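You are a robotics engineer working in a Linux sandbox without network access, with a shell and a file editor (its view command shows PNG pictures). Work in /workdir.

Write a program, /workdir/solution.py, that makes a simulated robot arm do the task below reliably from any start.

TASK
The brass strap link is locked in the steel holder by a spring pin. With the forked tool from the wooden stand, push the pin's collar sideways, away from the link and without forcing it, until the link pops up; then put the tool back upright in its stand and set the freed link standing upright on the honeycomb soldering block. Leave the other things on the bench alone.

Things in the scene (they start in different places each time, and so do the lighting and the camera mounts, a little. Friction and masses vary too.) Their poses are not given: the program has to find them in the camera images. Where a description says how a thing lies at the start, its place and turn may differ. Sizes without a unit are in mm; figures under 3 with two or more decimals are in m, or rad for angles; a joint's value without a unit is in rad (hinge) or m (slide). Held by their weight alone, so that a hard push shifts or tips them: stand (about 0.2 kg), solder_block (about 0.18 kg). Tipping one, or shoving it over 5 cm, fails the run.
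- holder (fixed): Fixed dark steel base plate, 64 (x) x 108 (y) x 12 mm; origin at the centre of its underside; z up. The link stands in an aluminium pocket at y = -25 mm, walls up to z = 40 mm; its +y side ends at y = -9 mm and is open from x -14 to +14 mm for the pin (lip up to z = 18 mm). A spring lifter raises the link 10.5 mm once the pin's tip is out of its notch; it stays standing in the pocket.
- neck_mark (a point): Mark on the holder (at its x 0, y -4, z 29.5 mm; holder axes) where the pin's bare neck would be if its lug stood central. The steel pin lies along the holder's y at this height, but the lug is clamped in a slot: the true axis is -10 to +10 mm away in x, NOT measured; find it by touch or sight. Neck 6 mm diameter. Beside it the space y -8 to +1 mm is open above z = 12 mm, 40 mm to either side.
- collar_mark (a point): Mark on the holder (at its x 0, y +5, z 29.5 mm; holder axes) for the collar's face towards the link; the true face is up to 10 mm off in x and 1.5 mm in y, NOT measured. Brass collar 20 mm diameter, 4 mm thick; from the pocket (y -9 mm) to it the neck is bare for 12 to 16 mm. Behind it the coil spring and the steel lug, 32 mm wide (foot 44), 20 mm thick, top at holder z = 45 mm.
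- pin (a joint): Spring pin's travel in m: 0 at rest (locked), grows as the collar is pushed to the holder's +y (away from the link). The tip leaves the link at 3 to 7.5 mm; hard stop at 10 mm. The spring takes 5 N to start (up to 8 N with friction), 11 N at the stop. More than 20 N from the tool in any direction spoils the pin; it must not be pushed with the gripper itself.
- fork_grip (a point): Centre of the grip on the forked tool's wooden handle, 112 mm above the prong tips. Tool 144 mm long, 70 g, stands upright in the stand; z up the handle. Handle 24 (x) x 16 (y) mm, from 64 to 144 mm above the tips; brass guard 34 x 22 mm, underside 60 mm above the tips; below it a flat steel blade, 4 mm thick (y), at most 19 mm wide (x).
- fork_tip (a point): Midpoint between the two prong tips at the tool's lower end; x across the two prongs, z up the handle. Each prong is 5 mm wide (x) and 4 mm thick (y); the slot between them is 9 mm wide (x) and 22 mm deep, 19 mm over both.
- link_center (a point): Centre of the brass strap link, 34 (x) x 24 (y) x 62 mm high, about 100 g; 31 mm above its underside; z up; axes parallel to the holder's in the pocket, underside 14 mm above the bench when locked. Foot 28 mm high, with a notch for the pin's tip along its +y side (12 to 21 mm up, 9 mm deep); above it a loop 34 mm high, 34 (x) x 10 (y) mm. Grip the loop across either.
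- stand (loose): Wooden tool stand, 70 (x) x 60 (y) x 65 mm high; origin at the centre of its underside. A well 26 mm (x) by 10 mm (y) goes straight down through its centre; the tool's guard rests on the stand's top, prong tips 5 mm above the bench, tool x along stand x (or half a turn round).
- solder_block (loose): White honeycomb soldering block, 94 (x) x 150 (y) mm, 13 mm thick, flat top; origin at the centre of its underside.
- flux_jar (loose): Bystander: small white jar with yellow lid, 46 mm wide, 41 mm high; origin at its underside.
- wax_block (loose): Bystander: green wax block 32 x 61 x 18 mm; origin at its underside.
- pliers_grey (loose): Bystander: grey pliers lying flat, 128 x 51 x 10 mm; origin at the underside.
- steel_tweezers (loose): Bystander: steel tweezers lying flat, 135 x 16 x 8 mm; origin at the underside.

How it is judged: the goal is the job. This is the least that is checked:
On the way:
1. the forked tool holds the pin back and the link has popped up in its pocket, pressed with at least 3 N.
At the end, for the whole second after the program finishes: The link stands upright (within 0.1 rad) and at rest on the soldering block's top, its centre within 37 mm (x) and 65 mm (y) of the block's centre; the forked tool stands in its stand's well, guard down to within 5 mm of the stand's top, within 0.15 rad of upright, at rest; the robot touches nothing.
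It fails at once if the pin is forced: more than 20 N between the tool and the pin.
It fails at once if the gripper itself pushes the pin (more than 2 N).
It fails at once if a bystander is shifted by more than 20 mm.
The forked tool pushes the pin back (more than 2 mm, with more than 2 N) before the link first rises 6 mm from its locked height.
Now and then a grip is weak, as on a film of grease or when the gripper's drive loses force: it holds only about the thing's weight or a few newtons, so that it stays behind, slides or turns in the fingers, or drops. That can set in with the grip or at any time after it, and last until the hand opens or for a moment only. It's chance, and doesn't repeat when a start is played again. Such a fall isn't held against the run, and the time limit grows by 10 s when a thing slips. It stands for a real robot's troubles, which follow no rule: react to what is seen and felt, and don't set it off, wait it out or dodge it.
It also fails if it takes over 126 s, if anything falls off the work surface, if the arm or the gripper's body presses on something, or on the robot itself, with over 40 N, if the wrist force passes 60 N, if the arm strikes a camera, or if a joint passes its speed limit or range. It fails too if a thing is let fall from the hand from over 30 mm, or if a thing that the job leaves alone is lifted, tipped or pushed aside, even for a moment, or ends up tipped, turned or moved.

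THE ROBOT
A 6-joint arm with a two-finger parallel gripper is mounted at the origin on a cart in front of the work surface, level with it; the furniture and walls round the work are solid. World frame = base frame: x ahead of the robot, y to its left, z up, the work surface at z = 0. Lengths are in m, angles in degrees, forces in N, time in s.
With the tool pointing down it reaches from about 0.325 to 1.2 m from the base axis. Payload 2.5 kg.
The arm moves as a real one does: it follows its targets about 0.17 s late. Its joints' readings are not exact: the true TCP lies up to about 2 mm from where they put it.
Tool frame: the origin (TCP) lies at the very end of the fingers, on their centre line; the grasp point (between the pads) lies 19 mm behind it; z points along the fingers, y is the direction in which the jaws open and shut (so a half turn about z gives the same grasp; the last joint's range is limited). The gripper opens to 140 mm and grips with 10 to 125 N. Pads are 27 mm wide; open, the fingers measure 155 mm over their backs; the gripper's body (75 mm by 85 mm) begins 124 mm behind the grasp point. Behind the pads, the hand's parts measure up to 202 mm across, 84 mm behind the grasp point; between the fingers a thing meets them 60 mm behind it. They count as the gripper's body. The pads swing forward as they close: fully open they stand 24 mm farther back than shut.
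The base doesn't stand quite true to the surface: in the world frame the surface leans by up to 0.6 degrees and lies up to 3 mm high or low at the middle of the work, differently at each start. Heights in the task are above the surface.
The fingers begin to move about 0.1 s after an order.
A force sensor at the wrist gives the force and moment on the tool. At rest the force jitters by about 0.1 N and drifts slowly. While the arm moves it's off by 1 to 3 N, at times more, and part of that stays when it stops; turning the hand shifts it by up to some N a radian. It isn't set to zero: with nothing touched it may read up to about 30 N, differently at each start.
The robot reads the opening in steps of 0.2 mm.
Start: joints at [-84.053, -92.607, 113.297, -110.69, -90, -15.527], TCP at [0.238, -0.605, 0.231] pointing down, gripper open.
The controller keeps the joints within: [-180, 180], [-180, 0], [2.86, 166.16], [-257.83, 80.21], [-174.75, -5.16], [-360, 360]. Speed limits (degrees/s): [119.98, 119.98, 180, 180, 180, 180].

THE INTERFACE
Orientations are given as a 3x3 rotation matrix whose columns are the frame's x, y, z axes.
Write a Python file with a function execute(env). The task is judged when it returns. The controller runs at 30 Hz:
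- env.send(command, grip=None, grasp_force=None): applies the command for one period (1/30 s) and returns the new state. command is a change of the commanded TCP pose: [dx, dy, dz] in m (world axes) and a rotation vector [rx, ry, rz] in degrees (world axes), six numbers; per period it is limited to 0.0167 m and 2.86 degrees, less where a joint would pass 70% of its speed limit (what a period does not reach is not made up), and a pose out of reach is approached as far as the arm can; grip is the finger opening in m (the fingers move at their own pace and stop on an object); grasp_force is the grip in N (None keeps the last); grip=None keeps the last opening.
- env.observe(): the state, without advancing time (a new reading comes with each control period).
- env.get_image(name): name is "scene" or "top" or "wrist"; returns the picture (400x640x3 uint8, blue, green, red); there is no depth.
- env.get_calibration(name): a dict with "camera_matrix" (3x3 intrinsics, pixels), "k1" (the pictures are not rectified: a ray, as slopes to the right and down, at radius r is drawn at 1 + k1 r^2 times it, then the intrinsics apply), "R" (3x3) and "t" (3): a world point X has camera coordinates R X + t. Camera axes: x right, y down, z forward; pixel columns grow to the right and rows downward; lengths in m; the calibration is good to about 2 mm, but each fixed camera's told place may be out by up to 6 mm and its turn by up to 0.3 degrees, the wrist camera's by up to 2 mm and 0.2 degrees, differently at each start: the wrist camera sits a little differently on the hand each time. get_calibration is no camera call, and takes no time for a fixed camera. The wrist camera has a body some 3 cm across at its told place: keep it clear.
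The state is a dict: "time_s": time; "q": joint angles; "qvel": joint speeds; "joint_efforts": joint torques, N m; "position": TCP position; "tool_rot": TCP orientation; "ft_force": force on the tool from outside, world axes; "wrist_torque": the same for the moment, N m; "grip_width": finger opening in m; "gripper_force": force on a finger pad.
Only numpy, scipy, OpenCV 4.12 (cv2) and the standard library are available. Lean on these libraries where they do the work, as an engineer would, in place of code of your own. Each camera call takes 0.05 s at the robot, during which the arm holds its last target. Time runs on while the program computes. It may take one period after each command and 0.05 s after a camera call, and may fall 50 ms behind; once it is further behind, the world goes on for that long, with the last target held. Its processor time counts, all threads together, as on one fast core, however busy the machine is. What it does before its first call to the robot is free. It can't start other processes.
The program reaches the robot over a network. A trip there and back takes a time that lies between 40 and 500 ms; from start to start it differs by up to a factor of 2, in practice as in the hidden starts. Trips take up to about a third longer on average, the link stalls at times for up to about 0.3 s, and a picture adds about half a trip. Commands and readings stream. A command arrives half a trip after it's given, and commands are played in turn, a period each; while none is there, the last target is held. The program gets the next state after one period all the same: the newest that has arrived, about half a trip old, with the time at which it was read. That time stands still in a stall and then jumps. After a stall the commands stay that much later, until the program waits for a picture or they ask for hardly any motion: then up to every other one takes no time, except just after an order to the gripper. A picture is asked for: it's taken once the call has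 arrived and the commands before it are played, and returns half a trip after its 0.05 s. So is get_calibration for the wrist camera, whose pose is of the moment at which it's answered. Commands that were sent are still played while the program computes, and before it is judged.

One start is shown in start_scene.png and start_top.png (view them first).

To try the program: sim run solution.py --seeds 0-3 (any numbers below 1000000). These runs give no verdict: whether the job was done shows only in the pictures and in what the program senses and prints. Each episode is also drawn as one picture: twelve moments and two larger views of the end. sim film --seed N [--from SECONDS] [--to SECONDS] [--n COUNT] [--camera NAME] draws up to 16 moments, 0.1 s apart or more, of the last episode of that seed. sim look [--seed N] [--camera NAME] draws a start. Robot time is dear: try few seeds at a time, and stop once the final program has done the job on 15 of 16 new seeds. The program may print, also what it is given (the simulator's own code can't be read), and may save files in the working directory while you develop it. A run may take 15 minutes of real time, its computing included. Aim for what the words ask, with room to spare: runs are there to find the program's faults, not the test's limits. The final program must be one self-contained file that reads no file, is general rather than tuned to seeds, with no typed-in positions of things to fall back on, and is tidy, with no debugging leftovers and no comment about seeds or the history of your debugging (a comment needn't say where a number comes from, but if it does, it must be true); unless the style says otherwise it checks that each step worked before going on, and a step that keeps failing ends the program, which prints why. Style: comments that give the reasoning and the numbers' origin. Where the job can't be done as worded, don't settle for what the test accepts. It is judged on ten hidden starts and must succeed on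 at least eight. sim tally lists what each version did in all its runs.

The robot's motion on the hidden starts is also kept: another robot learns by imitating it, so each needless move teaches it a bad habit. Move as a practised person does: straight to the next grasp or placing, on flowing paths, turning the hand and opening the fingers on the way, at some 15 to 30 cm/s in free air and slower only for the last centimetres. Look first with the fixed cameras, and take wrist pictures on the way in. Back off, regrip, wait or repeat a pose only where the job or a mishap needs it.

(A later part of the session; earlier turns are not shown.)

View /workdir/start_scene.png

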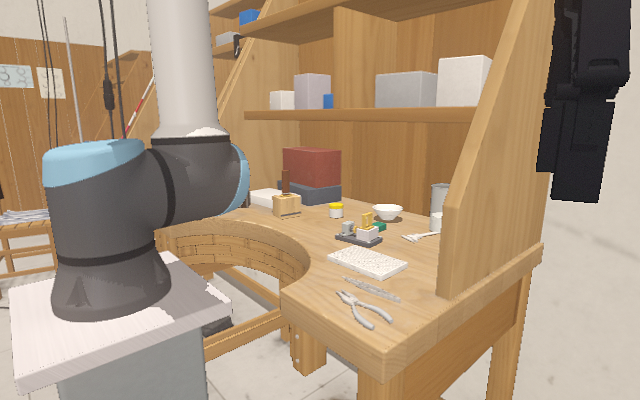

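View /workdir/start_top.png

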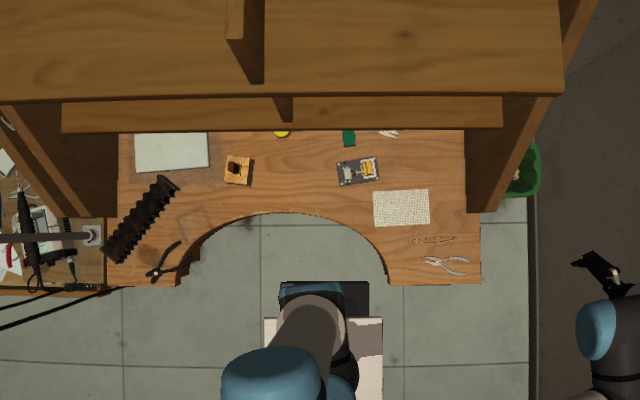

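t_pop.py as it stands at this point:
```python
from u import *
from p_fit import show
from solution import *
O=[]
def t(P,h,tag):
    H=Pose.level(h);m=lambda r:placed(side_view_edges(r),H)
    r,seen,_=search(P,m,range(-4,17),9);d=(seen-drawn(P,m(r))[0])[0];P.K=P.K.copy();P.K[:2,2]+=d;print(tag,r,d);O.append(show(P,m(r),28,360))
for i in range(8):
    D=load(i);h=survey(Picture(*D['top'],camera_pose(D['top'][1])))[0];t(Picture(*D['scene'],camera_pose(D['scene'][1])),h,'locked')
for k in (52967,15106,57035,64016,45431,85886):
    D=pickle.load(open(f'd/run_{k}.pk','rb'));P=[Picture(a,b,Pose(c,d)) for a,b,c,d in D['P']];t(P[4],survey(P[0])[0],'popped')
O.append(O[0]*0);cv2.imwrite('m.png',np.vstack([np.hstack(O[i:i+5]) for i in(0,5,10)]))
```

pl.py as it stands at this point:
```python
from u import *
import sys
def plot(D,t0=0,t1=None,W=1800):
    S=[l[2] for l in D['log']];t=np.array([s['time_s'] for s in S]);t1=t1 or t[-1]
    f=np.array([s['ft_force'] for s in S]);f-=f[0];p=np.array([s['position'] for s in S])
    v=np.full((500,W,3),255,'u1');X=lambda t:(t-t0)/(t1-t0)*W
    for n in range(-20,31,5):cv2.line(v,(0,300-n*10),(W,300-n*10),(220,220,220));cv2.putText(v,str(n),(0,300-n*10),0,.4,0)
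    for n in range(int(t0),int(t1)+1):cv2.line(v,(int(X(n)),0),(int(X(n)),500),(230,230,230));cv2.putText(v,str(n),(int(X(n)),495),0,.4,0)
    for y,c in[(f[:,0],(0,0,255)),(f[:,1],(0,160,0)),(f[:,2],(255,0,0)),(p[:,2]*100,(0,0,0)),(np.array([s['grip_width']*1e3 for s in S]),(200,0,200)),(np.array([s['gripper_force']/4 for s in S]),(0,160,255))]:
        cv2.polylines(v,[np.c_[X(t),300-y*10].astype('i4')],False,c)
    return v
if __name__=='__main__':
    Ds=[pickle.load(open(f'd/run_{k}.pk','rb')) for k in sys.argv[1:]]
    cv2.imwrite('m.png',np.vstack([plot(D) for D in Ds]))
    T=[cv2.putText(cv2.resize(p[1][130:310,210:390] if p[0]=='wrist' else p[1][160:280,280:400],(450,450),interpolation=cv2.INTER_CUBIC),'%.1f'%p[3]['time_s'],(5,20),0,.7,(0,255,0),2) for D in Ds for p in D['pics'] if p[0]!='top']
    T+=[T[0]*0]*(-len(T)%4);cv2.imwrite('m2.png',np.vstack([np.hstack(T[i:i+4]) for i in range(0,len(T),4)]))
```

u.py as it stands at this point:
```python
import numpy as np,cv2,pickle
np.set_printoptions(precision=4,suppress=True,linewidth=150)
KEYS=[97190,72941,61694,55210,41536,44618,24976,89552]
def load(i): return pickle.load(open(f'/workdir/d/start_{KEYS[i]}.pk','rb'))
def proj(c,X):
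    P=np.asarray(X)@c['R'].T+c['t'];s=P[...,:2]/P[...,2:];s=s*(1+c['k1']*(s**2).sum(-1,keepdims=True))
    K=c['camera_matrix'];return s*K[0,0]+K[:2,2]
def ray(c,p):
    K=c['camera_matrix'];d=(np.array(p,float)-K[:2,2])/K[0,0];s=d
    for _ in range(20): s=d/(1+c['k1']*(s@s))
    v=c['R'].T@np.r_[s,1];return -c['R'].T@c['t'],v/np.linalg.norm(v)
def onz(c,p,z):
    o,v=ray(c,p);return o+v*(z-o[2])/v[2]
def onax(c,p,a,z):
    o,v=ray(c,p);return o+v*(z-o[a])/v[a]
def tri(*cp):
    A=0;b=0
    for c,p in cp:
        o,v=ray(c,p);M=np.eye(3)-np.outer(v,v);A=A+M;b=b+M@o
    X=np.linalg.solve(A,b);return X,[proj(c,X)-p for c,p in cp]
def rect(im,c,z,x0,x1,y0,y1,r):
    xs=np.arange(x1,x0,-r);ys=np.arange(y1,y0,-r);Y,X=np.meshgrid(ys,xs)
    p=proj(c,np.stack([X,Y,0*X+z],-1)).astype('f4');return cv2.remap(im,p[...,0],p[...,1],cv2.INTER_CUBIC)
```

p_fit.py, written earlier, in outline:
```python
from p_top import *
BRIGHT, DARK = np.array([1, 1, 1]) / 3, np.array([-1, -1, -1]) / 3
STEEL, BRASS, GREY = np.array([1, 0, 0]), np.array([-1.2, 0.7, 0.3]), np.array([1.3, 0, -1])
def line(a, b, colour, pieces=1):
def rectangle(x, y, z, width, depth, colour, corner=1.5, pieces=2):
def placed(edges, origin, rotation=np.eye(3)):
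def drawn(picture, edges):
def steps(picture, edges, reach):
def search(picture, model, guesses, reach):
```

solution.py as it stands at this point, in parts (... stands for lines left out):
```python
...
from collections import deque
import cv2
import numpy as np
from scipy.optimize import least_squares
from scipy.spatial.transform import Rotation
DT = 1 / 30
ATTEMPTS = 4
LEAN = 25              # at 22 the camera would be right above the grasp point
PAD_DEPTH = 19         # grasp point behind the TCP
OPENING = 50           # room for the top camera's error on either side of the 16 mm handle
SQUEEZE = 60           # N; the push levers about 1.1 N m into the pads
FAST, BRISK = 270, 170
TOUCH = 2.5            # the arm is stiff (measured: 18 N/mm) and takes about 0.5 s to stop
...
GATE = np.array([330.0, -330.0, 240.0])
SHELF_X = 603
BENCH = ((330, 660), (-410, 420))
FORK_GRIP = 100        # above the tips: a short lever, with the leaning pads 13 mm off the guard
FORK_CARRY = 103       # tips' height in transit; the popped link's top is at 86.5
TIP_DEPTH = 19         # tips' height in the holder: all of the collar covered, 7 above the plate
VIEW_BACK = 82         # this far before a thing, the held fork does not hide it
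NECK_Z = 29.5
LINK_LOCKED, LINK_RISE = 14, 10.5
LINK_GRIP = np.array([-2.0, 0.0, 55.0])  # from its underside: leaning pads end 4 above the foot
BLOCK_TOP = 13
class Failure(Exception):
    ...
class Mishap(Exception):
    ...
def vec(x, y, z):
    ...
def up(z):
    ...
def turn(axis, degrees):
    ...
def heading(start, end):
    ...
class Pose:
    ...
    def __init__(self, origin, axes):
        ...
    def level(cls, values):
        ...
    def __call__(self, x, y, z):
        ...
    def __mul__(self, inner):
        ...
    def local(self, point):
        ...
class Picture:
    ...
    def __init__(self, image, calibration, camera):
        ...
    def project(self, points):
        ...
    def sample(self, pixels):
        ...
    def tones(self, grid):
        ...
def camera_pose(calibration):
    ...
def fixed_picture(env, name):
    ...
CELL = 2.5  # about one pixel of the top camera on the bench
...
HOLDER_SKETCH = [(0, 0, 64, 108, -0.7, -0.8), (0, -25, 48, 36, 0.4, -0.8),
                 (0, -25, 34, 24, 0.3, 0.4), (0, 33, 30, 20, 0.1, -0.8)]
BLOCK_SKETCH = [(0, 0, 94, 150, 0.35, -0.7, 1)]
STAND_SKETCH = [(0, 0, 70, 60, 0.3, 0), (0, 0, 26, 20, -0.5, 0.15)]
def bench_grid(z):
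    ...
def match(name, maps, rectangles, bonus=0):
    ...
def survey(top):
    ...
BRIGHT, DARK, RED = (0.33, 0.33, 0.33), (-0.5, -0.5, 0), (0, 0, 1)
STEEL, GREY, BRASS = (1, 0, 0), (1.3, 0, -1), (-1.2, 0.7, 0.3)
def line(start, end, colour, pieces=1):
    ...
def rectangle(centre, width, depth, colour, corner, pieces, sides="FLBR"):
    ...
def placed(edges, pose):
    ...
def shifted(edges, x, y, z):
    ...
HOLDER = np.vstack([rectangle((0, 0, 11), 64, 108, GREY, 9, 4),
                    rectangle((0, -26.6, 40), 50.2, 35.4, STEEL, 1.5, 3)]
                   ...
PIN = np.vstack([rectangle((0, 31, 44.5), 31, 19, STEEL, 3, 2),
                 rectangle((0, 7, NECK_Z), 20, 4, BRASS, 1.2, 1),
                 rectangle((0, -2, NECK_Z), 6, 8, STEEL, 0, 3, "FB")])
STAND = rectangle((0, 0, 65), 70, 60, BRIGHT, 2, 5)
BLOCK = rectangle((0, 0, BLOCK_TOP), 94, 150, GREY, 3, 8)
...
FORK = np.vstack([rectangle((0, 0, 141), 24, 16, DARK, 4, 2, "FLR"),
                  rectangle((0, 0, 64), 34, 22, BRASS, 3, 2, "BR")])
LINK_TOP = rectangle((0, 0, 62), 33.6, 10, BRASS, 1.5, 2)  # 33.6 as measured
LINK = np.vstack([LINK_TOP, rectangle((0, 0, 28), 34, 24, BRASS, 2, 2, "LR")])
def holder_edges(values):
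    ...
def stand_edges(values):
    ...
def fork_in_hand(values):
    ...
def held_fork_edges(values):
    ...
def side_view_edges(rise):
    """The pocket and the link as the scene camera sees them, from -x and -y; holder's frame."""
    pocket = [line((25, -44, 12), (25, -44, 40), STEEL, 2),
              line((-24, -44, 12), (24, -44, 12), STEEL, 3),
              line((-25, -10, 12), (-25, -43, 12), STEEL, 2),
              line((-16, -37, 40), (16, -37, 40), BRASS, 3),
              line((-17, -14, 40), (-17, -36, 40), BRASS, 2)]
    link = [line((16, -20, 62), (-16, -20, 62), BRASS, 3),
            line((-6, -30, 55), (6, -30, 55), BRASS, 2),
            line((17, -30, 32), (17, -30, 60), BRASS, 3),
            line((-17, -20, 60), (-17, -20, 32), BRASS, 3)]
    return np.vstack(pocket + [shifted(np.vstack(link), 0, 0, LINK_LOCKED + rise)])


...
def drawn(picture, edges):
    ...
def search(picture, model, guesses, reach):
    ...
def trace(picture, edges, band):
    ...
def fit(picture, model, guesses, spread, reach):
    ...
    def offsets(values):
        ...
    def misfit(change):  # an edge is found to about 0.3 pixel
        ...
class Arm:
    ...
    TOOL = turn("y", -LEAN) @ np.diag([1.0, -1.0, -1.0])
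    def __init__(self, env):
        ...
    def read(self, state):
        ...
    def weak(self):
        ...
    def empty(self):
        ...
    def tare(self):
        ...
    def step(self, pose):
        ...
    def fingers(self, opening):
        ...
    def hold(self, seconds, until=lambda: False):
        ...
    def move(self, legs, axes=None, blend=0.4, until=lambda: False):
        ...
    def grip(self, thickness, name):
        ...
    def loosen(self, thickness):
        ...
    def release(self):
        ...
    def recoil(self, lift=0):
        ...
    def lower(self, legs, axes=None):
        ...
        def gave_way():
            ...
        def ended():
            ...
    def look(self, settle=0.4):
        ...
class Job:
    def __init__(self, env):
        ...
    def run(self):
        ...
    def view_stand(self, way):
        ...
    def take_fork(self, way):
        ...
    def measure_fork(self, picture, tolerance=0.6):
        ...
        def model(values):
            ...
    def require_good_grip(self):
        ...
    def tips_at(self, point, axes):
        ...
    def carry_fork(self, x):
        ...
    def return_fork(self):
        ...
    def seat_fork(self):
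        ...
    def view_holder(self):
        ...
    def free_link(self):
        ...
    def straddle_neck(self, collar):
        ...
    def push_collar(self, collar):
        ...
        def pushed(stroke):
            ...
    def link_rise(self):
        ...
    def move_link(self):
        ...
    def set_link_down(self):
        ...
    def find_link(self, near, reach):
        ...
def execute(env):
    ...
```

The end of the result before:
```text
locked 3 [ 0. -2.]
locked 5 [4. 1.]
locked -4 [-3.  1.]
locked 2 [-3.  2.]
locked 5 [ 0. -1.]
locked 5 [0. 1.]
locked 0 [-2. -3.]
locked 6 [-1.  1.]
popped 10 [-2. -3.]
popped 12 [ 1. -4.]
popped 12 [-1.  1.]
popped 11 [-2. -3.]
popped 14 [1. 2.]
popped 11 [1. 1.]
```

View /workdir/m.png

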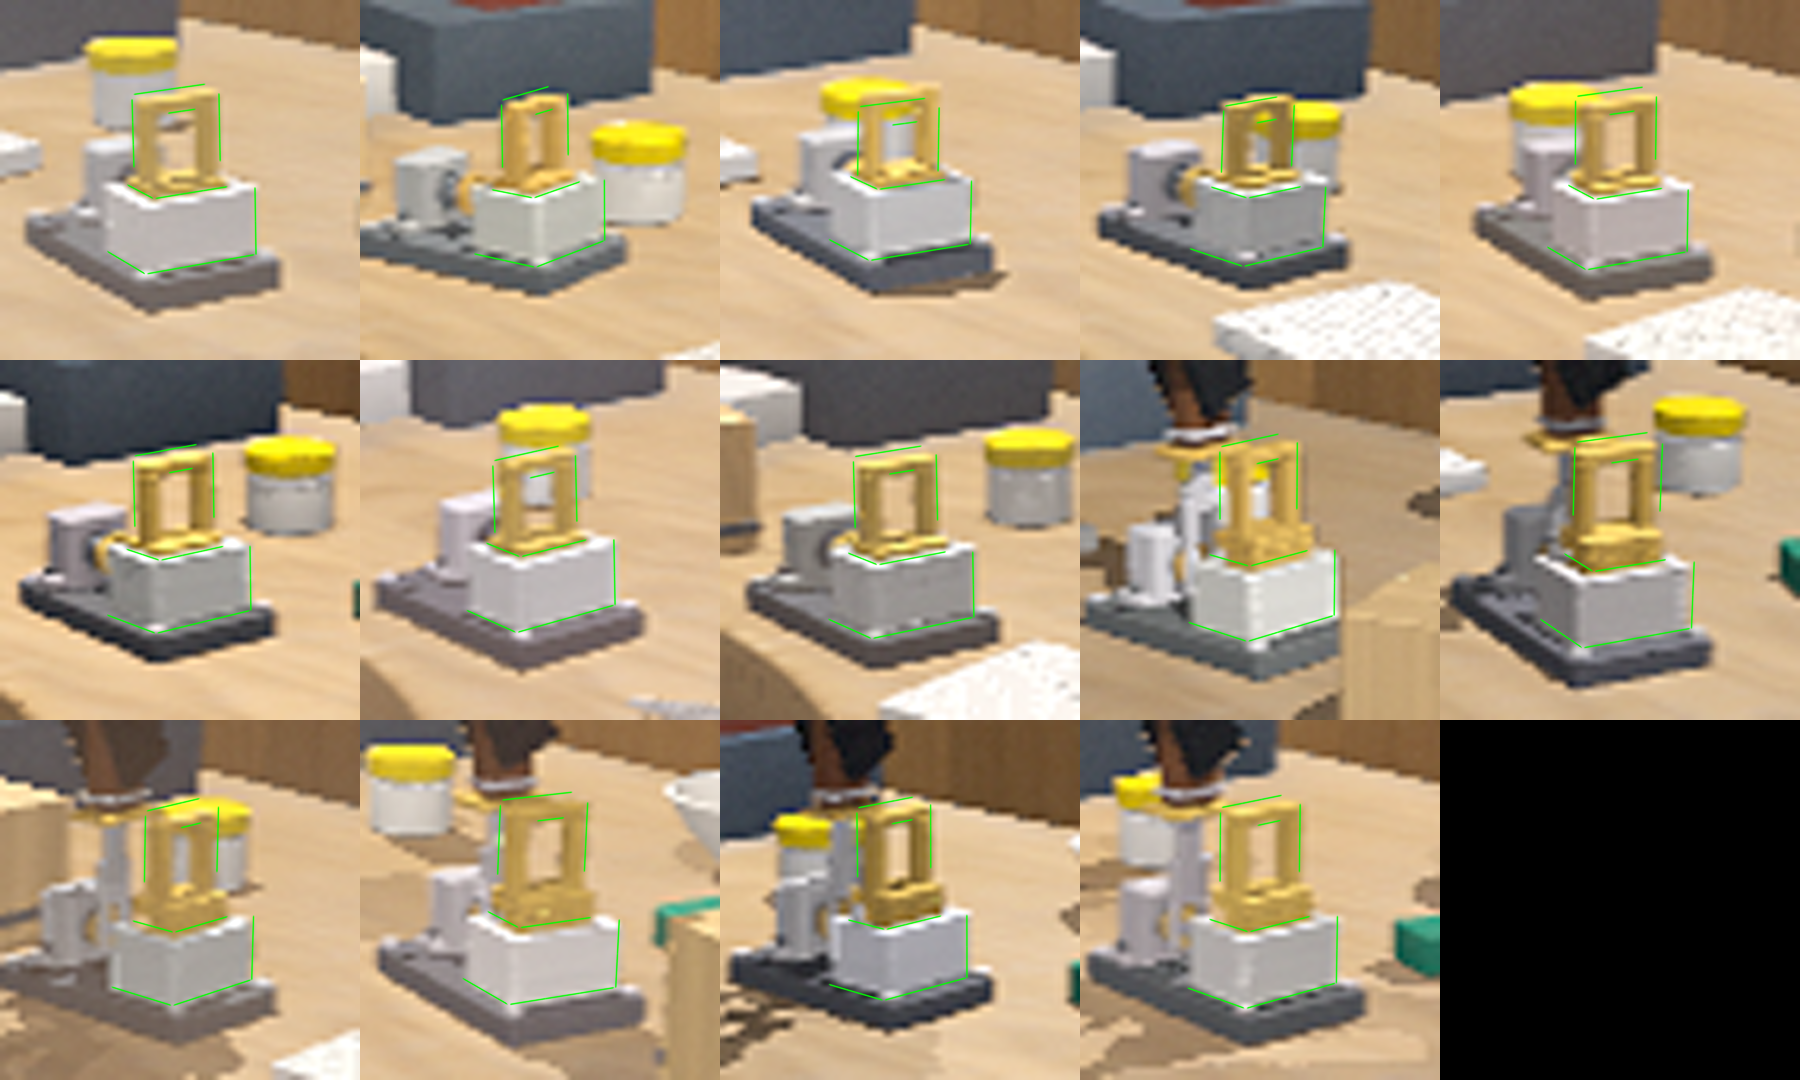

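```bash
cd /workdir; python3 - <<'E'
s=open('solution.py').read()
a=s.index('    link = [line((16, -20, 62)');b=s.index('            line((17, -30, 32)')
s=s[:a]+'''    # The foot's top, seen through the loop, gives the height: from 15 degrees above, its far
    # edge appears at 32. The loop's own top can merge with the yellow lid of the jar behind.
    link = [line((4, -25, 32), (-4, -25, 32), BRASS, 4),
'''+s[b:]
open('solution.py','w').write(s)
E
python3 t_pop.py; cat solution.py rec.py > dev.py; sim run dev.py --seeds 24-27 | grep -v drawn
```

```text
locked 0 [ 0. -2.]
locked 1 [4. 1.]
locked -1 [-3.  1.]
locked 7 [-3.  2.]
locked 3 [ 0. -1.]
locked 4 [0. 1.]
locked 1 [-2. -3.]
locked 4 [-1.  1.]
popped 9 [-2. -3.]
popped 8 [ 1. -4.]
popped 7 [-1.  1.]
popped 10 [-2. -2.]
popped 13 [1. 2.]
popped 12 [2. 1.]
seed 24: ran (33.63 s, 0.5 s of it while the program computed)
  peaks (forces smoothed over 0.04 s; joint_speed as a share of its limit): {'wrist_N': 17.93, 'joint_speed': 0.31}
  printed:
      view_stand [ 502.2 -288.3   -2.9    6.9   -1.    -0.2] 0.9
      view_stand [-1.  -0.3] 0.8
      measure_fork [-0.2  0.9  0.3 -0. ] 0.78
      measure_fork [-0.1  0.7 -0.4 -0. ] 0.78
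      view_holder [566.4  -3.7  -0.5   0.4   1.3  -0.1] 0.9
      rise 10
      measure_fork [-0.2  0.7 -0.7 -0. ] 0.78
      landed after creep of 1.5
      set_link_down [506.7 159.1   1.2  -5.4] 0.75
      set_link_down [-1.2  0.5 -0.7] 0.75
      landed after creep of 2.6
      find_link [500.9 166.4  13.7   0.1] 0.83
    Done: the fork is back in its stand and the link stands on the soldering block
    key 45431
seed 25: ran (85.9 s, 0.63 s of it while the program computed)
  peaks (forces smoothed over 0.04 s; joint_speed as a share of its limit): {'wrist_N': 29.94, 'joint_speed': 0.48}
  printed:
      view_stand [502.7 148.6  -1.8  -1.5  -0.   -0.3] 0.97
      view_stand [ 0.  -0.3] 0.9
      measure_fork [ 0.4  0.7 -0.   0. ] 0.78
      measure_fork [ 0.4  0.7 -0.   0. ] 0.89
      view_holder [503.8 -56.4  -2.1  -3.4  -9.4  -0.7] 0.84
    A prong met the neck: shifting over
    A prong met the neck: shifting over
      rise 12
      measure_fork [-2.3  1.7  3.1 -0. ] 0.44
      measure_fork [0.3 0.2 8.1 7.3] 0.89
      landed after creep of None
      measure_fork [0.2 2.3 8.3 7.3] 1.0
      landed after creep of None
      measure_fork [0.2 2.3 8.4 7.3] 1.0
      landed after creep of None
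      measure_fork [0.2 2.3 8.4 7.3] 1.0
      landed after creep of None
    Stopped: the fork does not go back into its well
    key 85886
seed 26: ran (44.68 s, 0.75 s of it while the program computed)
  peaks (forces smoothed over 0.04 s; joint_speed as a share of its limit): {'wrist_N': 12.21, 'joint_speed': 0.48}
  printed:
      view_stand [512.2 209.3  -7.3 -16.1   0.1  -0.1] 0.83
      view_stand [ 0.1 -0.1] 1.0
      measure_fork [ 0.5 -0.4 -3.2 -0. ] 0.89
      measure_fork [ 0.5  0.1 -2.4  0. ] 1.0
      view_holder [528.6  26.7  -5.1   6.4   6.5  -0. ] 0.92
      rise 10
      measure_fork [ 0.6 -0.6 -6.3 -0. ] 0.89
      measure_fork [1.3 0.8 6.4 1.9] 0.89
      landed after creep of 12.6
      view_stand [512.  209.2  -6.4 -16.    0.2   0.1] 0.87
      view_stand [0.2 0.1] 0.9
      set_link_down [ 493.5 -266.2   -2.1    7. ] 0.78
      set_link_down [-0.7 -0.2 -0.6] 0.75
      landed after creep of 3.9
      find_link [ 488.1 -260.2   10.9    5.4] 1.0
    Done: the fork is back in its stand and the link stands on the soldering block
    key 10571
seed 27: ran (35.83 s, 0.57 s of it while the program computed)
  peaks (forces smoothed over 0.04 s; joint_speed as a share of its limit): {'wrist_N': 14.83, 'joint_speed': 0.55}
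  printed:
      view_stand [527.2 154.2   0.8 -23.9  -0.2  -0.6] 0.93
      view_stand [-0.2 -0.6] 1.0
      measure_fork [ 0.3 -1.9 -0.1 -0. ] 0.89
      measure_fork [ 0.3 -2.  -1.3 -0. ] 0.89
      view_holder [518.9 -56.3  -0.1   4.8   0.6   0.1] 0.94
      rise 10
      measure_fork [ 0.3 -2.1 -2.2 -0. ] 0.89
      landed after creep of 1.5
      set_link_down [ 531.5 -229.9   -0.2    8.3] 0.72
      set_link_down [-1.4 -2.3 -2.2] 0.75
      landed after creep of 2.7
      find_link [ 535.6 -232.5   12.6    6.2] 0.83
    Done: the fork is back in its stand and the link stands on the soldering block
    key 31593
4 run
```

```bash
cd /workdir; python3 pl.py 85886 10571; python3 -c "
from pl import *
D=pickle.load(open('d/run_85886.pk','rb'));cv2.imwrite('m.png',np.vstack([plot(D,10,27),plot(D,25,60)]))
im=cv2.imread('m2.png');cv2.imwrite('m2.png',im[:1800])"; cp d/run_85886.pk d/run_fail25.pk
```

View /workdir/m.png

View /workdir/m2.png

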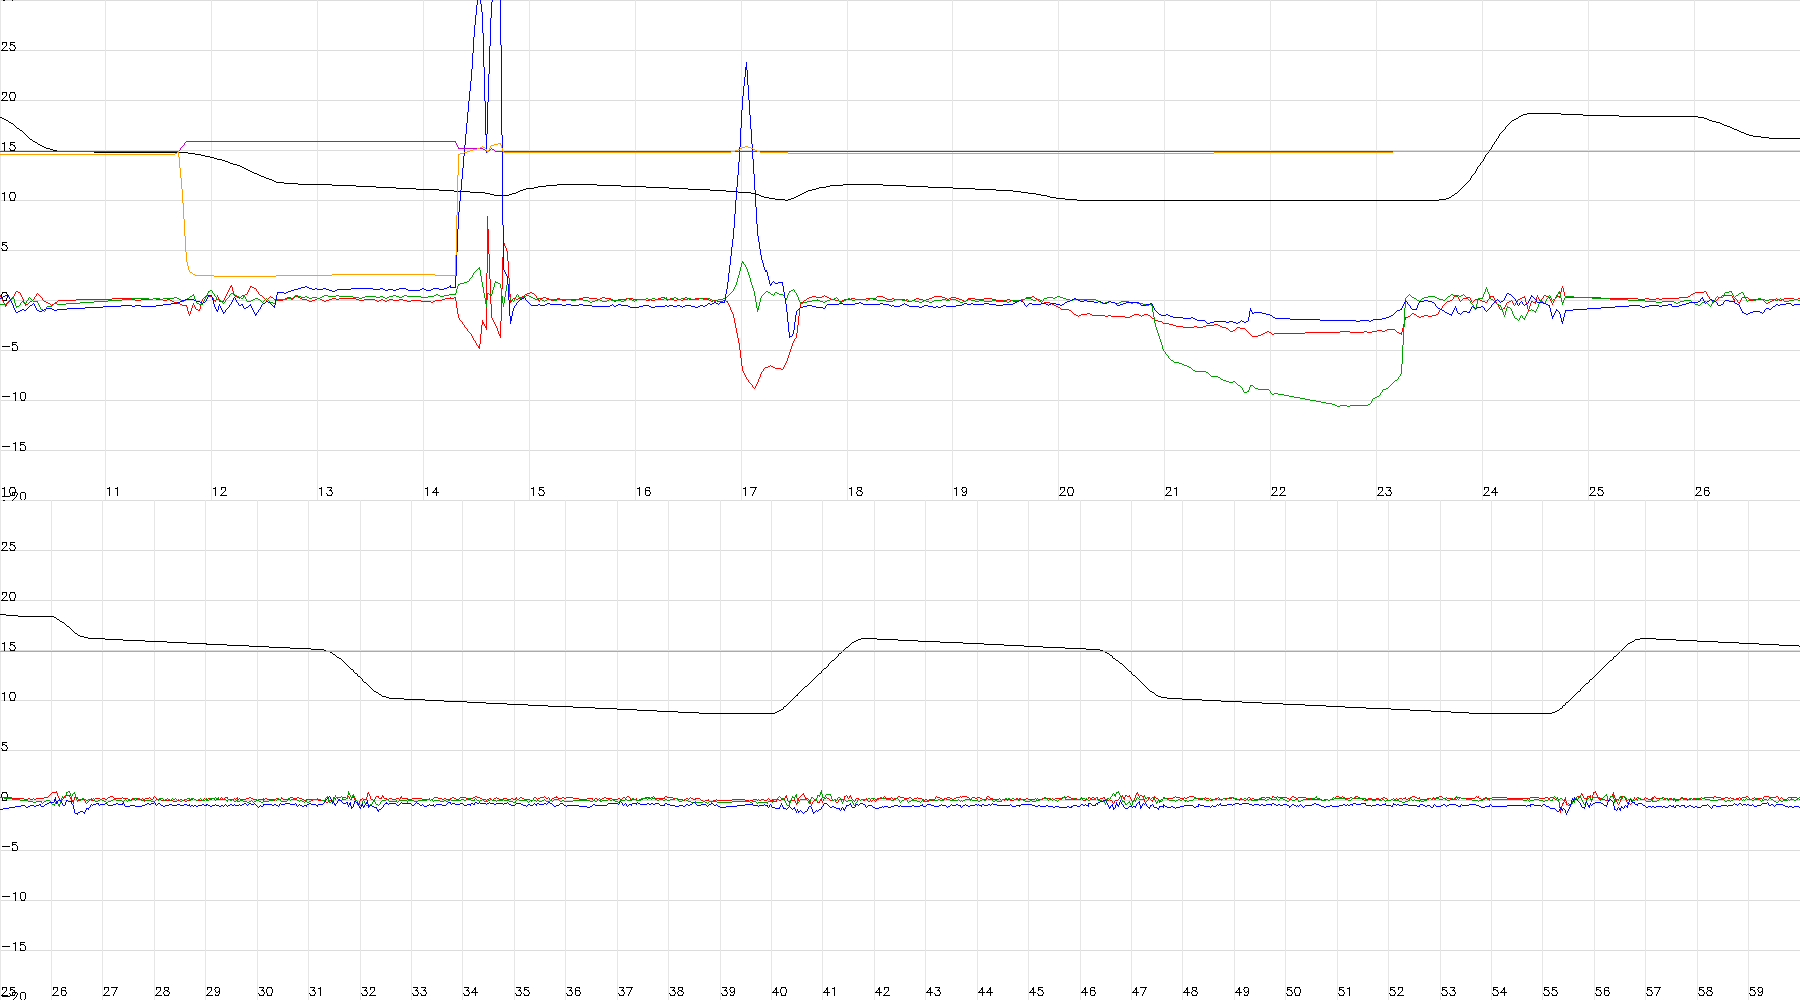

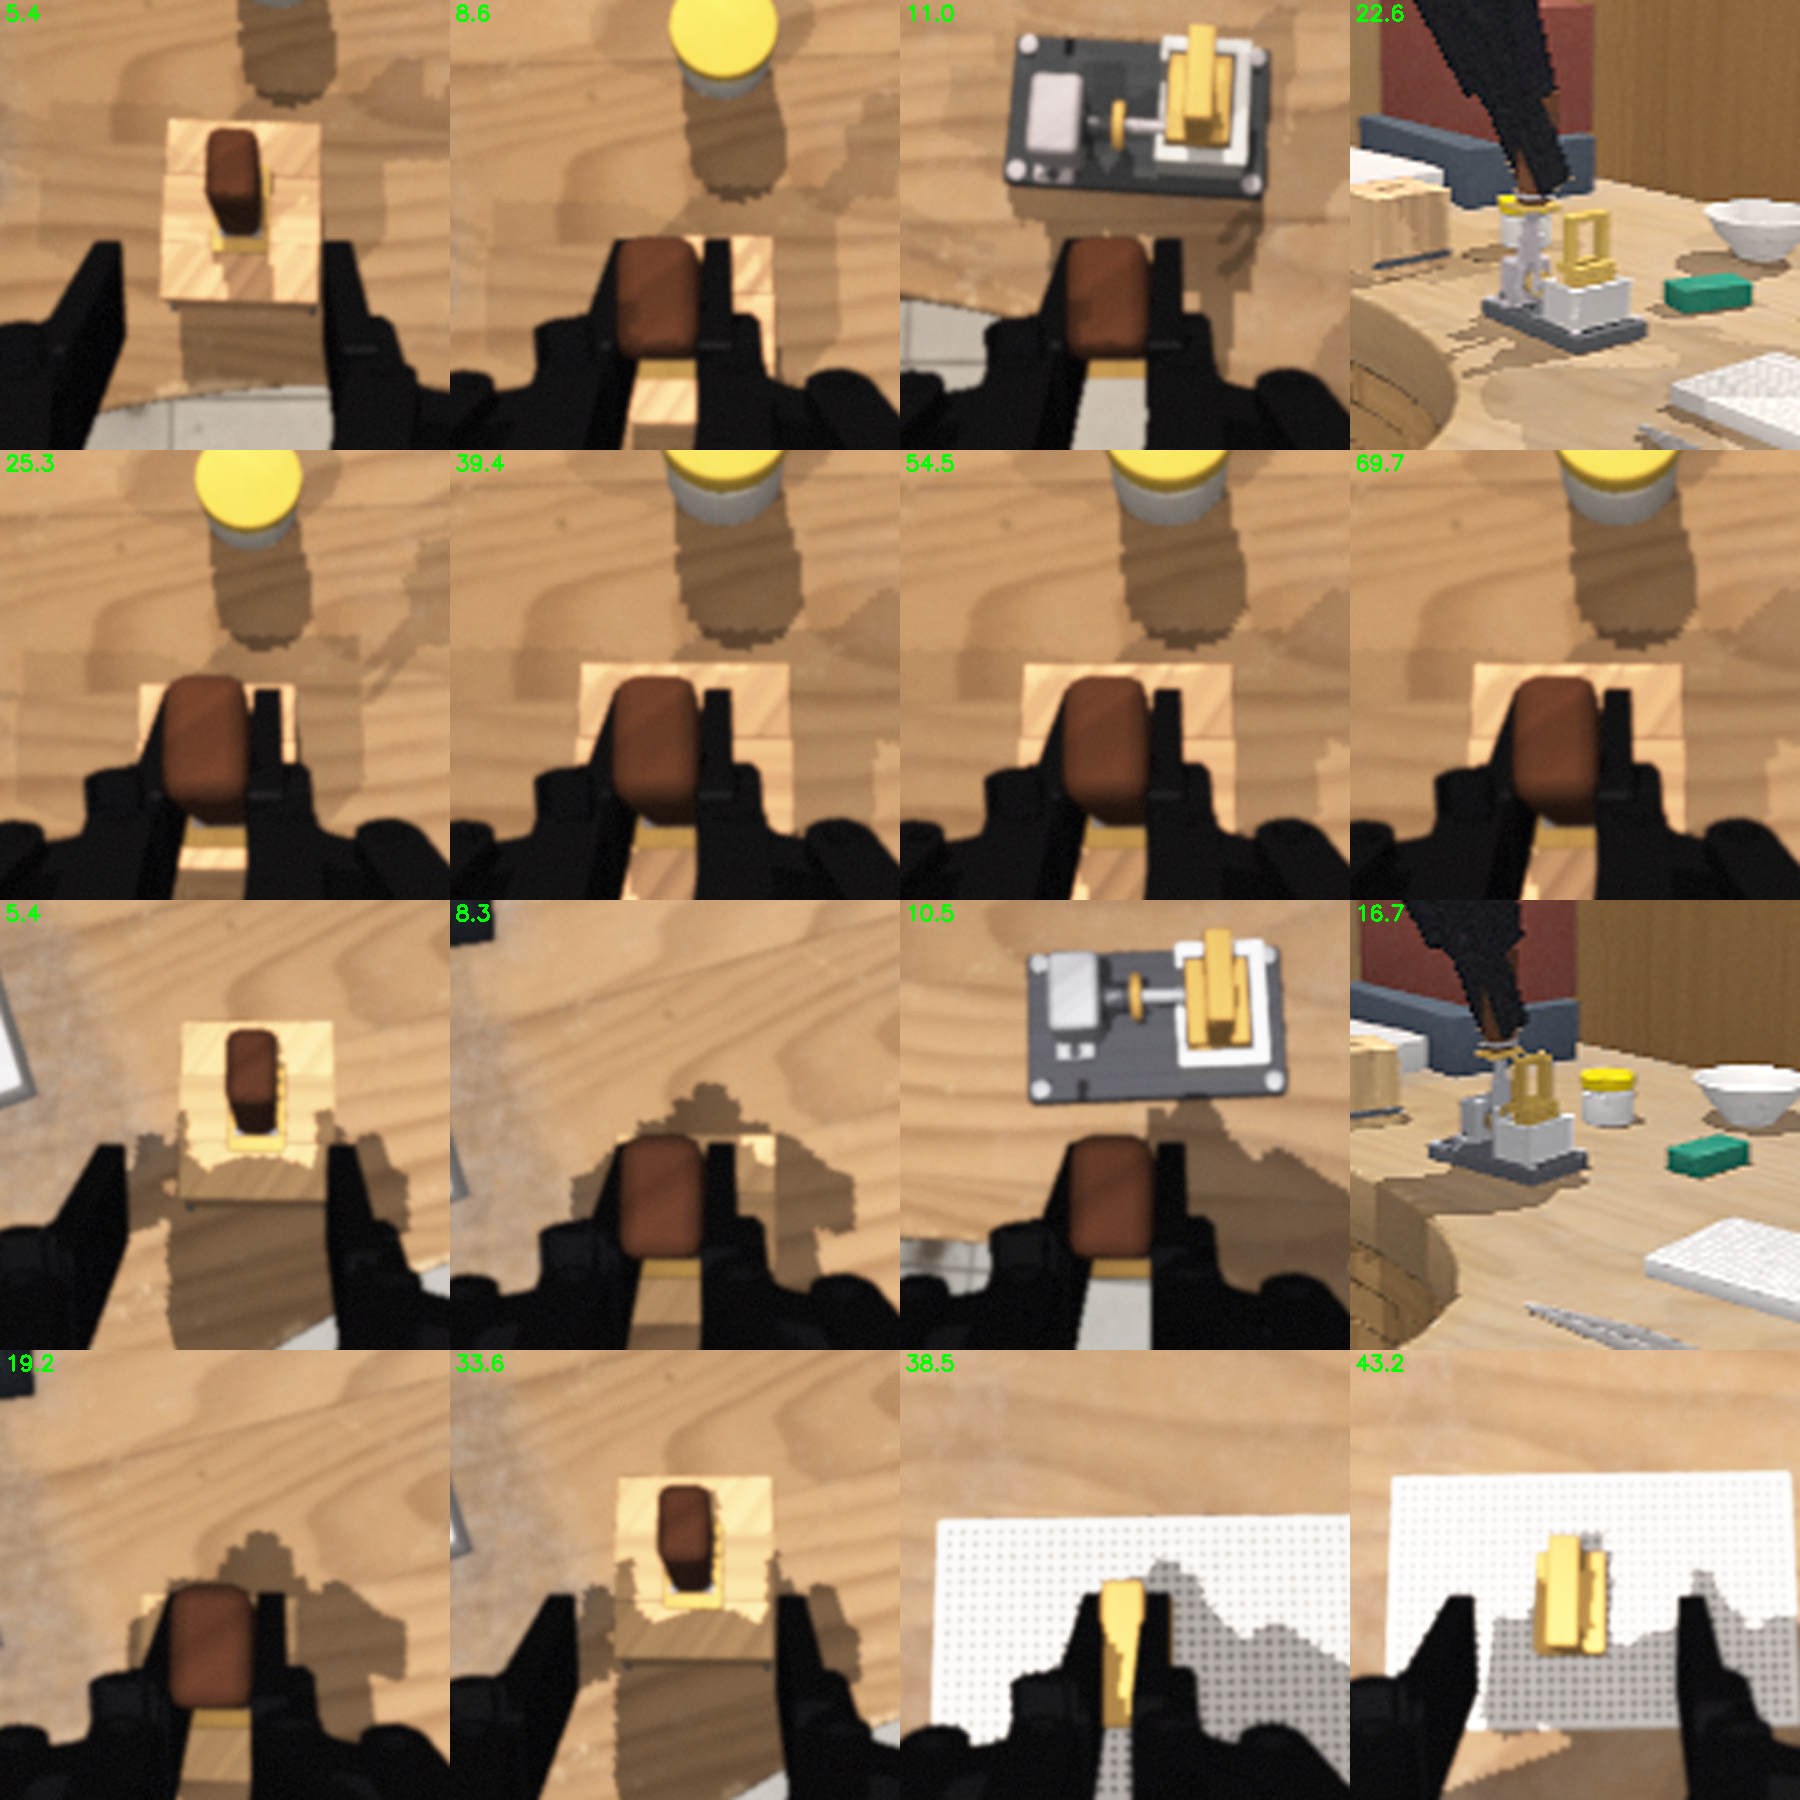

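```bash
cd /workdir; cat > t_hand.py <<'E'
from u import *
from p_fit import show
from solution import *
BROWN=(0,-1.35,1)
O=[]
E=np.vstack([line((12,-4,39),(12,4,39),DARK),line((-12,4,35),(-12,-4,35),DARK),line((7,8,39),(-7,8,39),BROWN),line((7,8,39),(-7,8,39),RED),
  line((8,-15,-10),(18,-15,-10),DARK),line((20.3,-14,-11.5),(20.3,-9,-11.5),DARK)])
for k in (52967,15106,57035,64016,45431,10571,31593,'fail25'):
    D=pickle.load(open(f'd/run_{k}.pk','rb'));P=[Picture(a,b,Pose(c,d)) for a,b,c,d in D['P']]
    s=D['s0'];hand=Pose(1000*s['position']-19*s['tool_rot'][:,2],s['tool_rot']@Arm.TOOL.T);c=camera_pose(D['P'][1][1]);mount=Pose(hand.local(c.origin),hand.axes.T@c.axes)
    for j in(2,3,5):
        p=P[j];p.camera=mount;t,o,w=trace(p,E,7);print(k,j,((t-drawn(p,E)[0])*o).sum(1),w.round(1))
        if j==5:O.append(show(p,E,45,450))
cv2.imwrite('m.png',np.vstack([np.hstack(O[:4]),np.hstack(O[4:])]))
def rise(P,h):
    H=Pose.level(h);e=placed(np.delete(side_view_edges(5),range(12,16),0),H)
    _,seen,_=search(P,lambda _:e,[0],7);d=(seen-drawn(P,e)[0])[0]
    z=np.arange(28,64,.5);g=np.array([[H(x,-25,h) for x in(-2,0,2)] for h in z])
    b,_,r=cv2.split(np.log(P.sample(P.project(g)+d)+6));w=(r-b).mean(1);st=w[8:]-w[:-8];z=z[4:-4]
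    lo=st[z<44].argmax();hi=lo+st[lo:].argmin();return z[lo],z[hi]-z[lo]
for i in range(8):
    D=load(i);print('locked',rise(Picture(*D['scene'],camera_pose(D['scene'][1])),survey(Picture(*D['top'],camera_pose(D['top'][1])))[0]))
for k in (52967,15106,57035,64016,45431,85886,10571,31593):
    D=pickle.load(open(f'd/run_{k}.pk','rb'));P=[Picture(a,b,Pose(c,d)) for a,b,c,d in D['P']];print('pop',rise(P[4],survey(P[0])[0]))
E
python3 t_hand.py
```

View /workdir/m.png

```text
52967 2 [ 0.375 -1.    -1.25  -1.     0.375 -2.875] [1.  1.  0.2 0.7 1.  1. ]
52967 3 [ 1.125 -1.    -1.625 -1.75   0.5   -2.125] [1.  1.  0.3 0.7 1.  1. ]
52967 5 [ 1.   -1.   -1.5  -1.25  0.5  -2.  ] [1.  1.  0.3 0.8 1.  1. ]
15106 2 [ 0.875  6.75  -1.5   -2.     0.625 -1.125] [1.  1.  0.9 1.  1.  1. ]
15106 3 [ 1.125  6.375 -1.625 -2.     0.75  -1.   ] [1.  1.  0.8 1.  1.  1. ]
15106 5 [ 0.625  6.75  -1.625 -2.125  0.5   -1.125] [1. 1. 1. 1. 1. 1.]
57035 2 [ 0.5    6.75  -1.875 -1.75   1.625 -2.25 ] [1.  1.  0.7 1.  1.  1. ]
57035 3 [ 0.375  6.75  -1.5   -1.75   1.625 -2.375] [1.  1.  0.7 1.  1.  1. ]
57035 5 [ 0.     6.75  -1.875 -1.875  1.625 -2.875] [1.  1.  0.8 1.  1.  1. ]
64016 2 [ 0.125 -0.625 -1.    -1.375  0.625 -3.875] [1. 1. 1. 1. 1. 1.]
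64016 3 [ 0.375 -0.75  -1.    -1.375  0.75  -3.75 ] [1. 1. 1. 1. 1. 1.]
64016 5 [ 0.25  -0.875 -1.25  -1.375  0.625 -3.75 ] [1. 1. 1. 1. 1. 1.]
45431 2 [-0.5    0.25   2.125  1.625 -2.125  1.   ] [1. 1. 1. 1. 1. 1.]
45431 3 [-0.25   0.25   1.75   1.625 -1.875  1.   ] [1.  1.  0.8 1.  1.  1. ]
45431 5 [-0.25   0.375  2.25   1.625 -2.125  0.875] [1. 1. 1. 1. 1. 1.]
10571 2 [ 2.    -1.     0.25  -0.125 -0.25  -4.75 ] [1.  1.  0.7 1.  1.  1. ]
10571 3 [ 1.625  6.75   0.75   0.    -0.25  -4.625] [1.  1.  0.6 1.  1.  1. ]
10571 5 [ 2.625 -1.     0.375  0.125 -0.25  -4.625] [1.  1.  0.7 1.  1.  1. ]
31593 2 [ 1.375  6.25  -3.625 -4.     2.875 -1.   ] [1.  1.  0.9 1.  1.  1. ]
31593 3 [ 1.5    6.25  -3.625 -4.     3.    -1.   ] [1.  1.  0.7 1.  1.  1. ]
31593 5 [ 1.625  6.    -3.25  -4.125  3.    -1.125] [1.  1.  0.8 1.  1.  1. ]
fail25 2 [ 0.75  -0.875  1.625  1.25  -1.75  -3.5  ] [1.  1.  0.9 1.  1.  1. ]
fail25 3 [ 0.75  -0.875  1.875  1.25  -1.5   -2.875] [1.  1.  0.8 1.  1.  1. ]
fail25 5 [ 5.5    5.     3.25   2.625 -1.75  -3.5  ] [1.  1.  0.8 1.  1.  1. ]
locked (np.float64(35.5), np.float64(10.5))
locked (np.float64(36.5), np.float64(13.0))
locked (np.float64(37.0), np.float64(11.0))
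locked (np.float64(35.5), np.float64(12.0))
locked (np.float64(36.5), np.float64(11.0))
locked (np.float64(37.0), np.float64(11.0))
locked (np.float64(33.5), np.float64(22.0))
locked (np.float64(38.0), np.float64(9.5))
pop (np.float64(32.5), np.float64(21.5))
pop (np.float64(34.0), np.float64(22.5))
pop (np.float64(35.0), np.float64(22.5))
pop (np.float64(36.0), np.float64(20.0))
pop (np.float64(34.5), np.float64(20.0))
pop (np.float64(35.0), np.float64(21.0))
pop (np.float64(32.0), np.float64(22.0))
pop (np.float64(34.0), np.float64(22.5))
```

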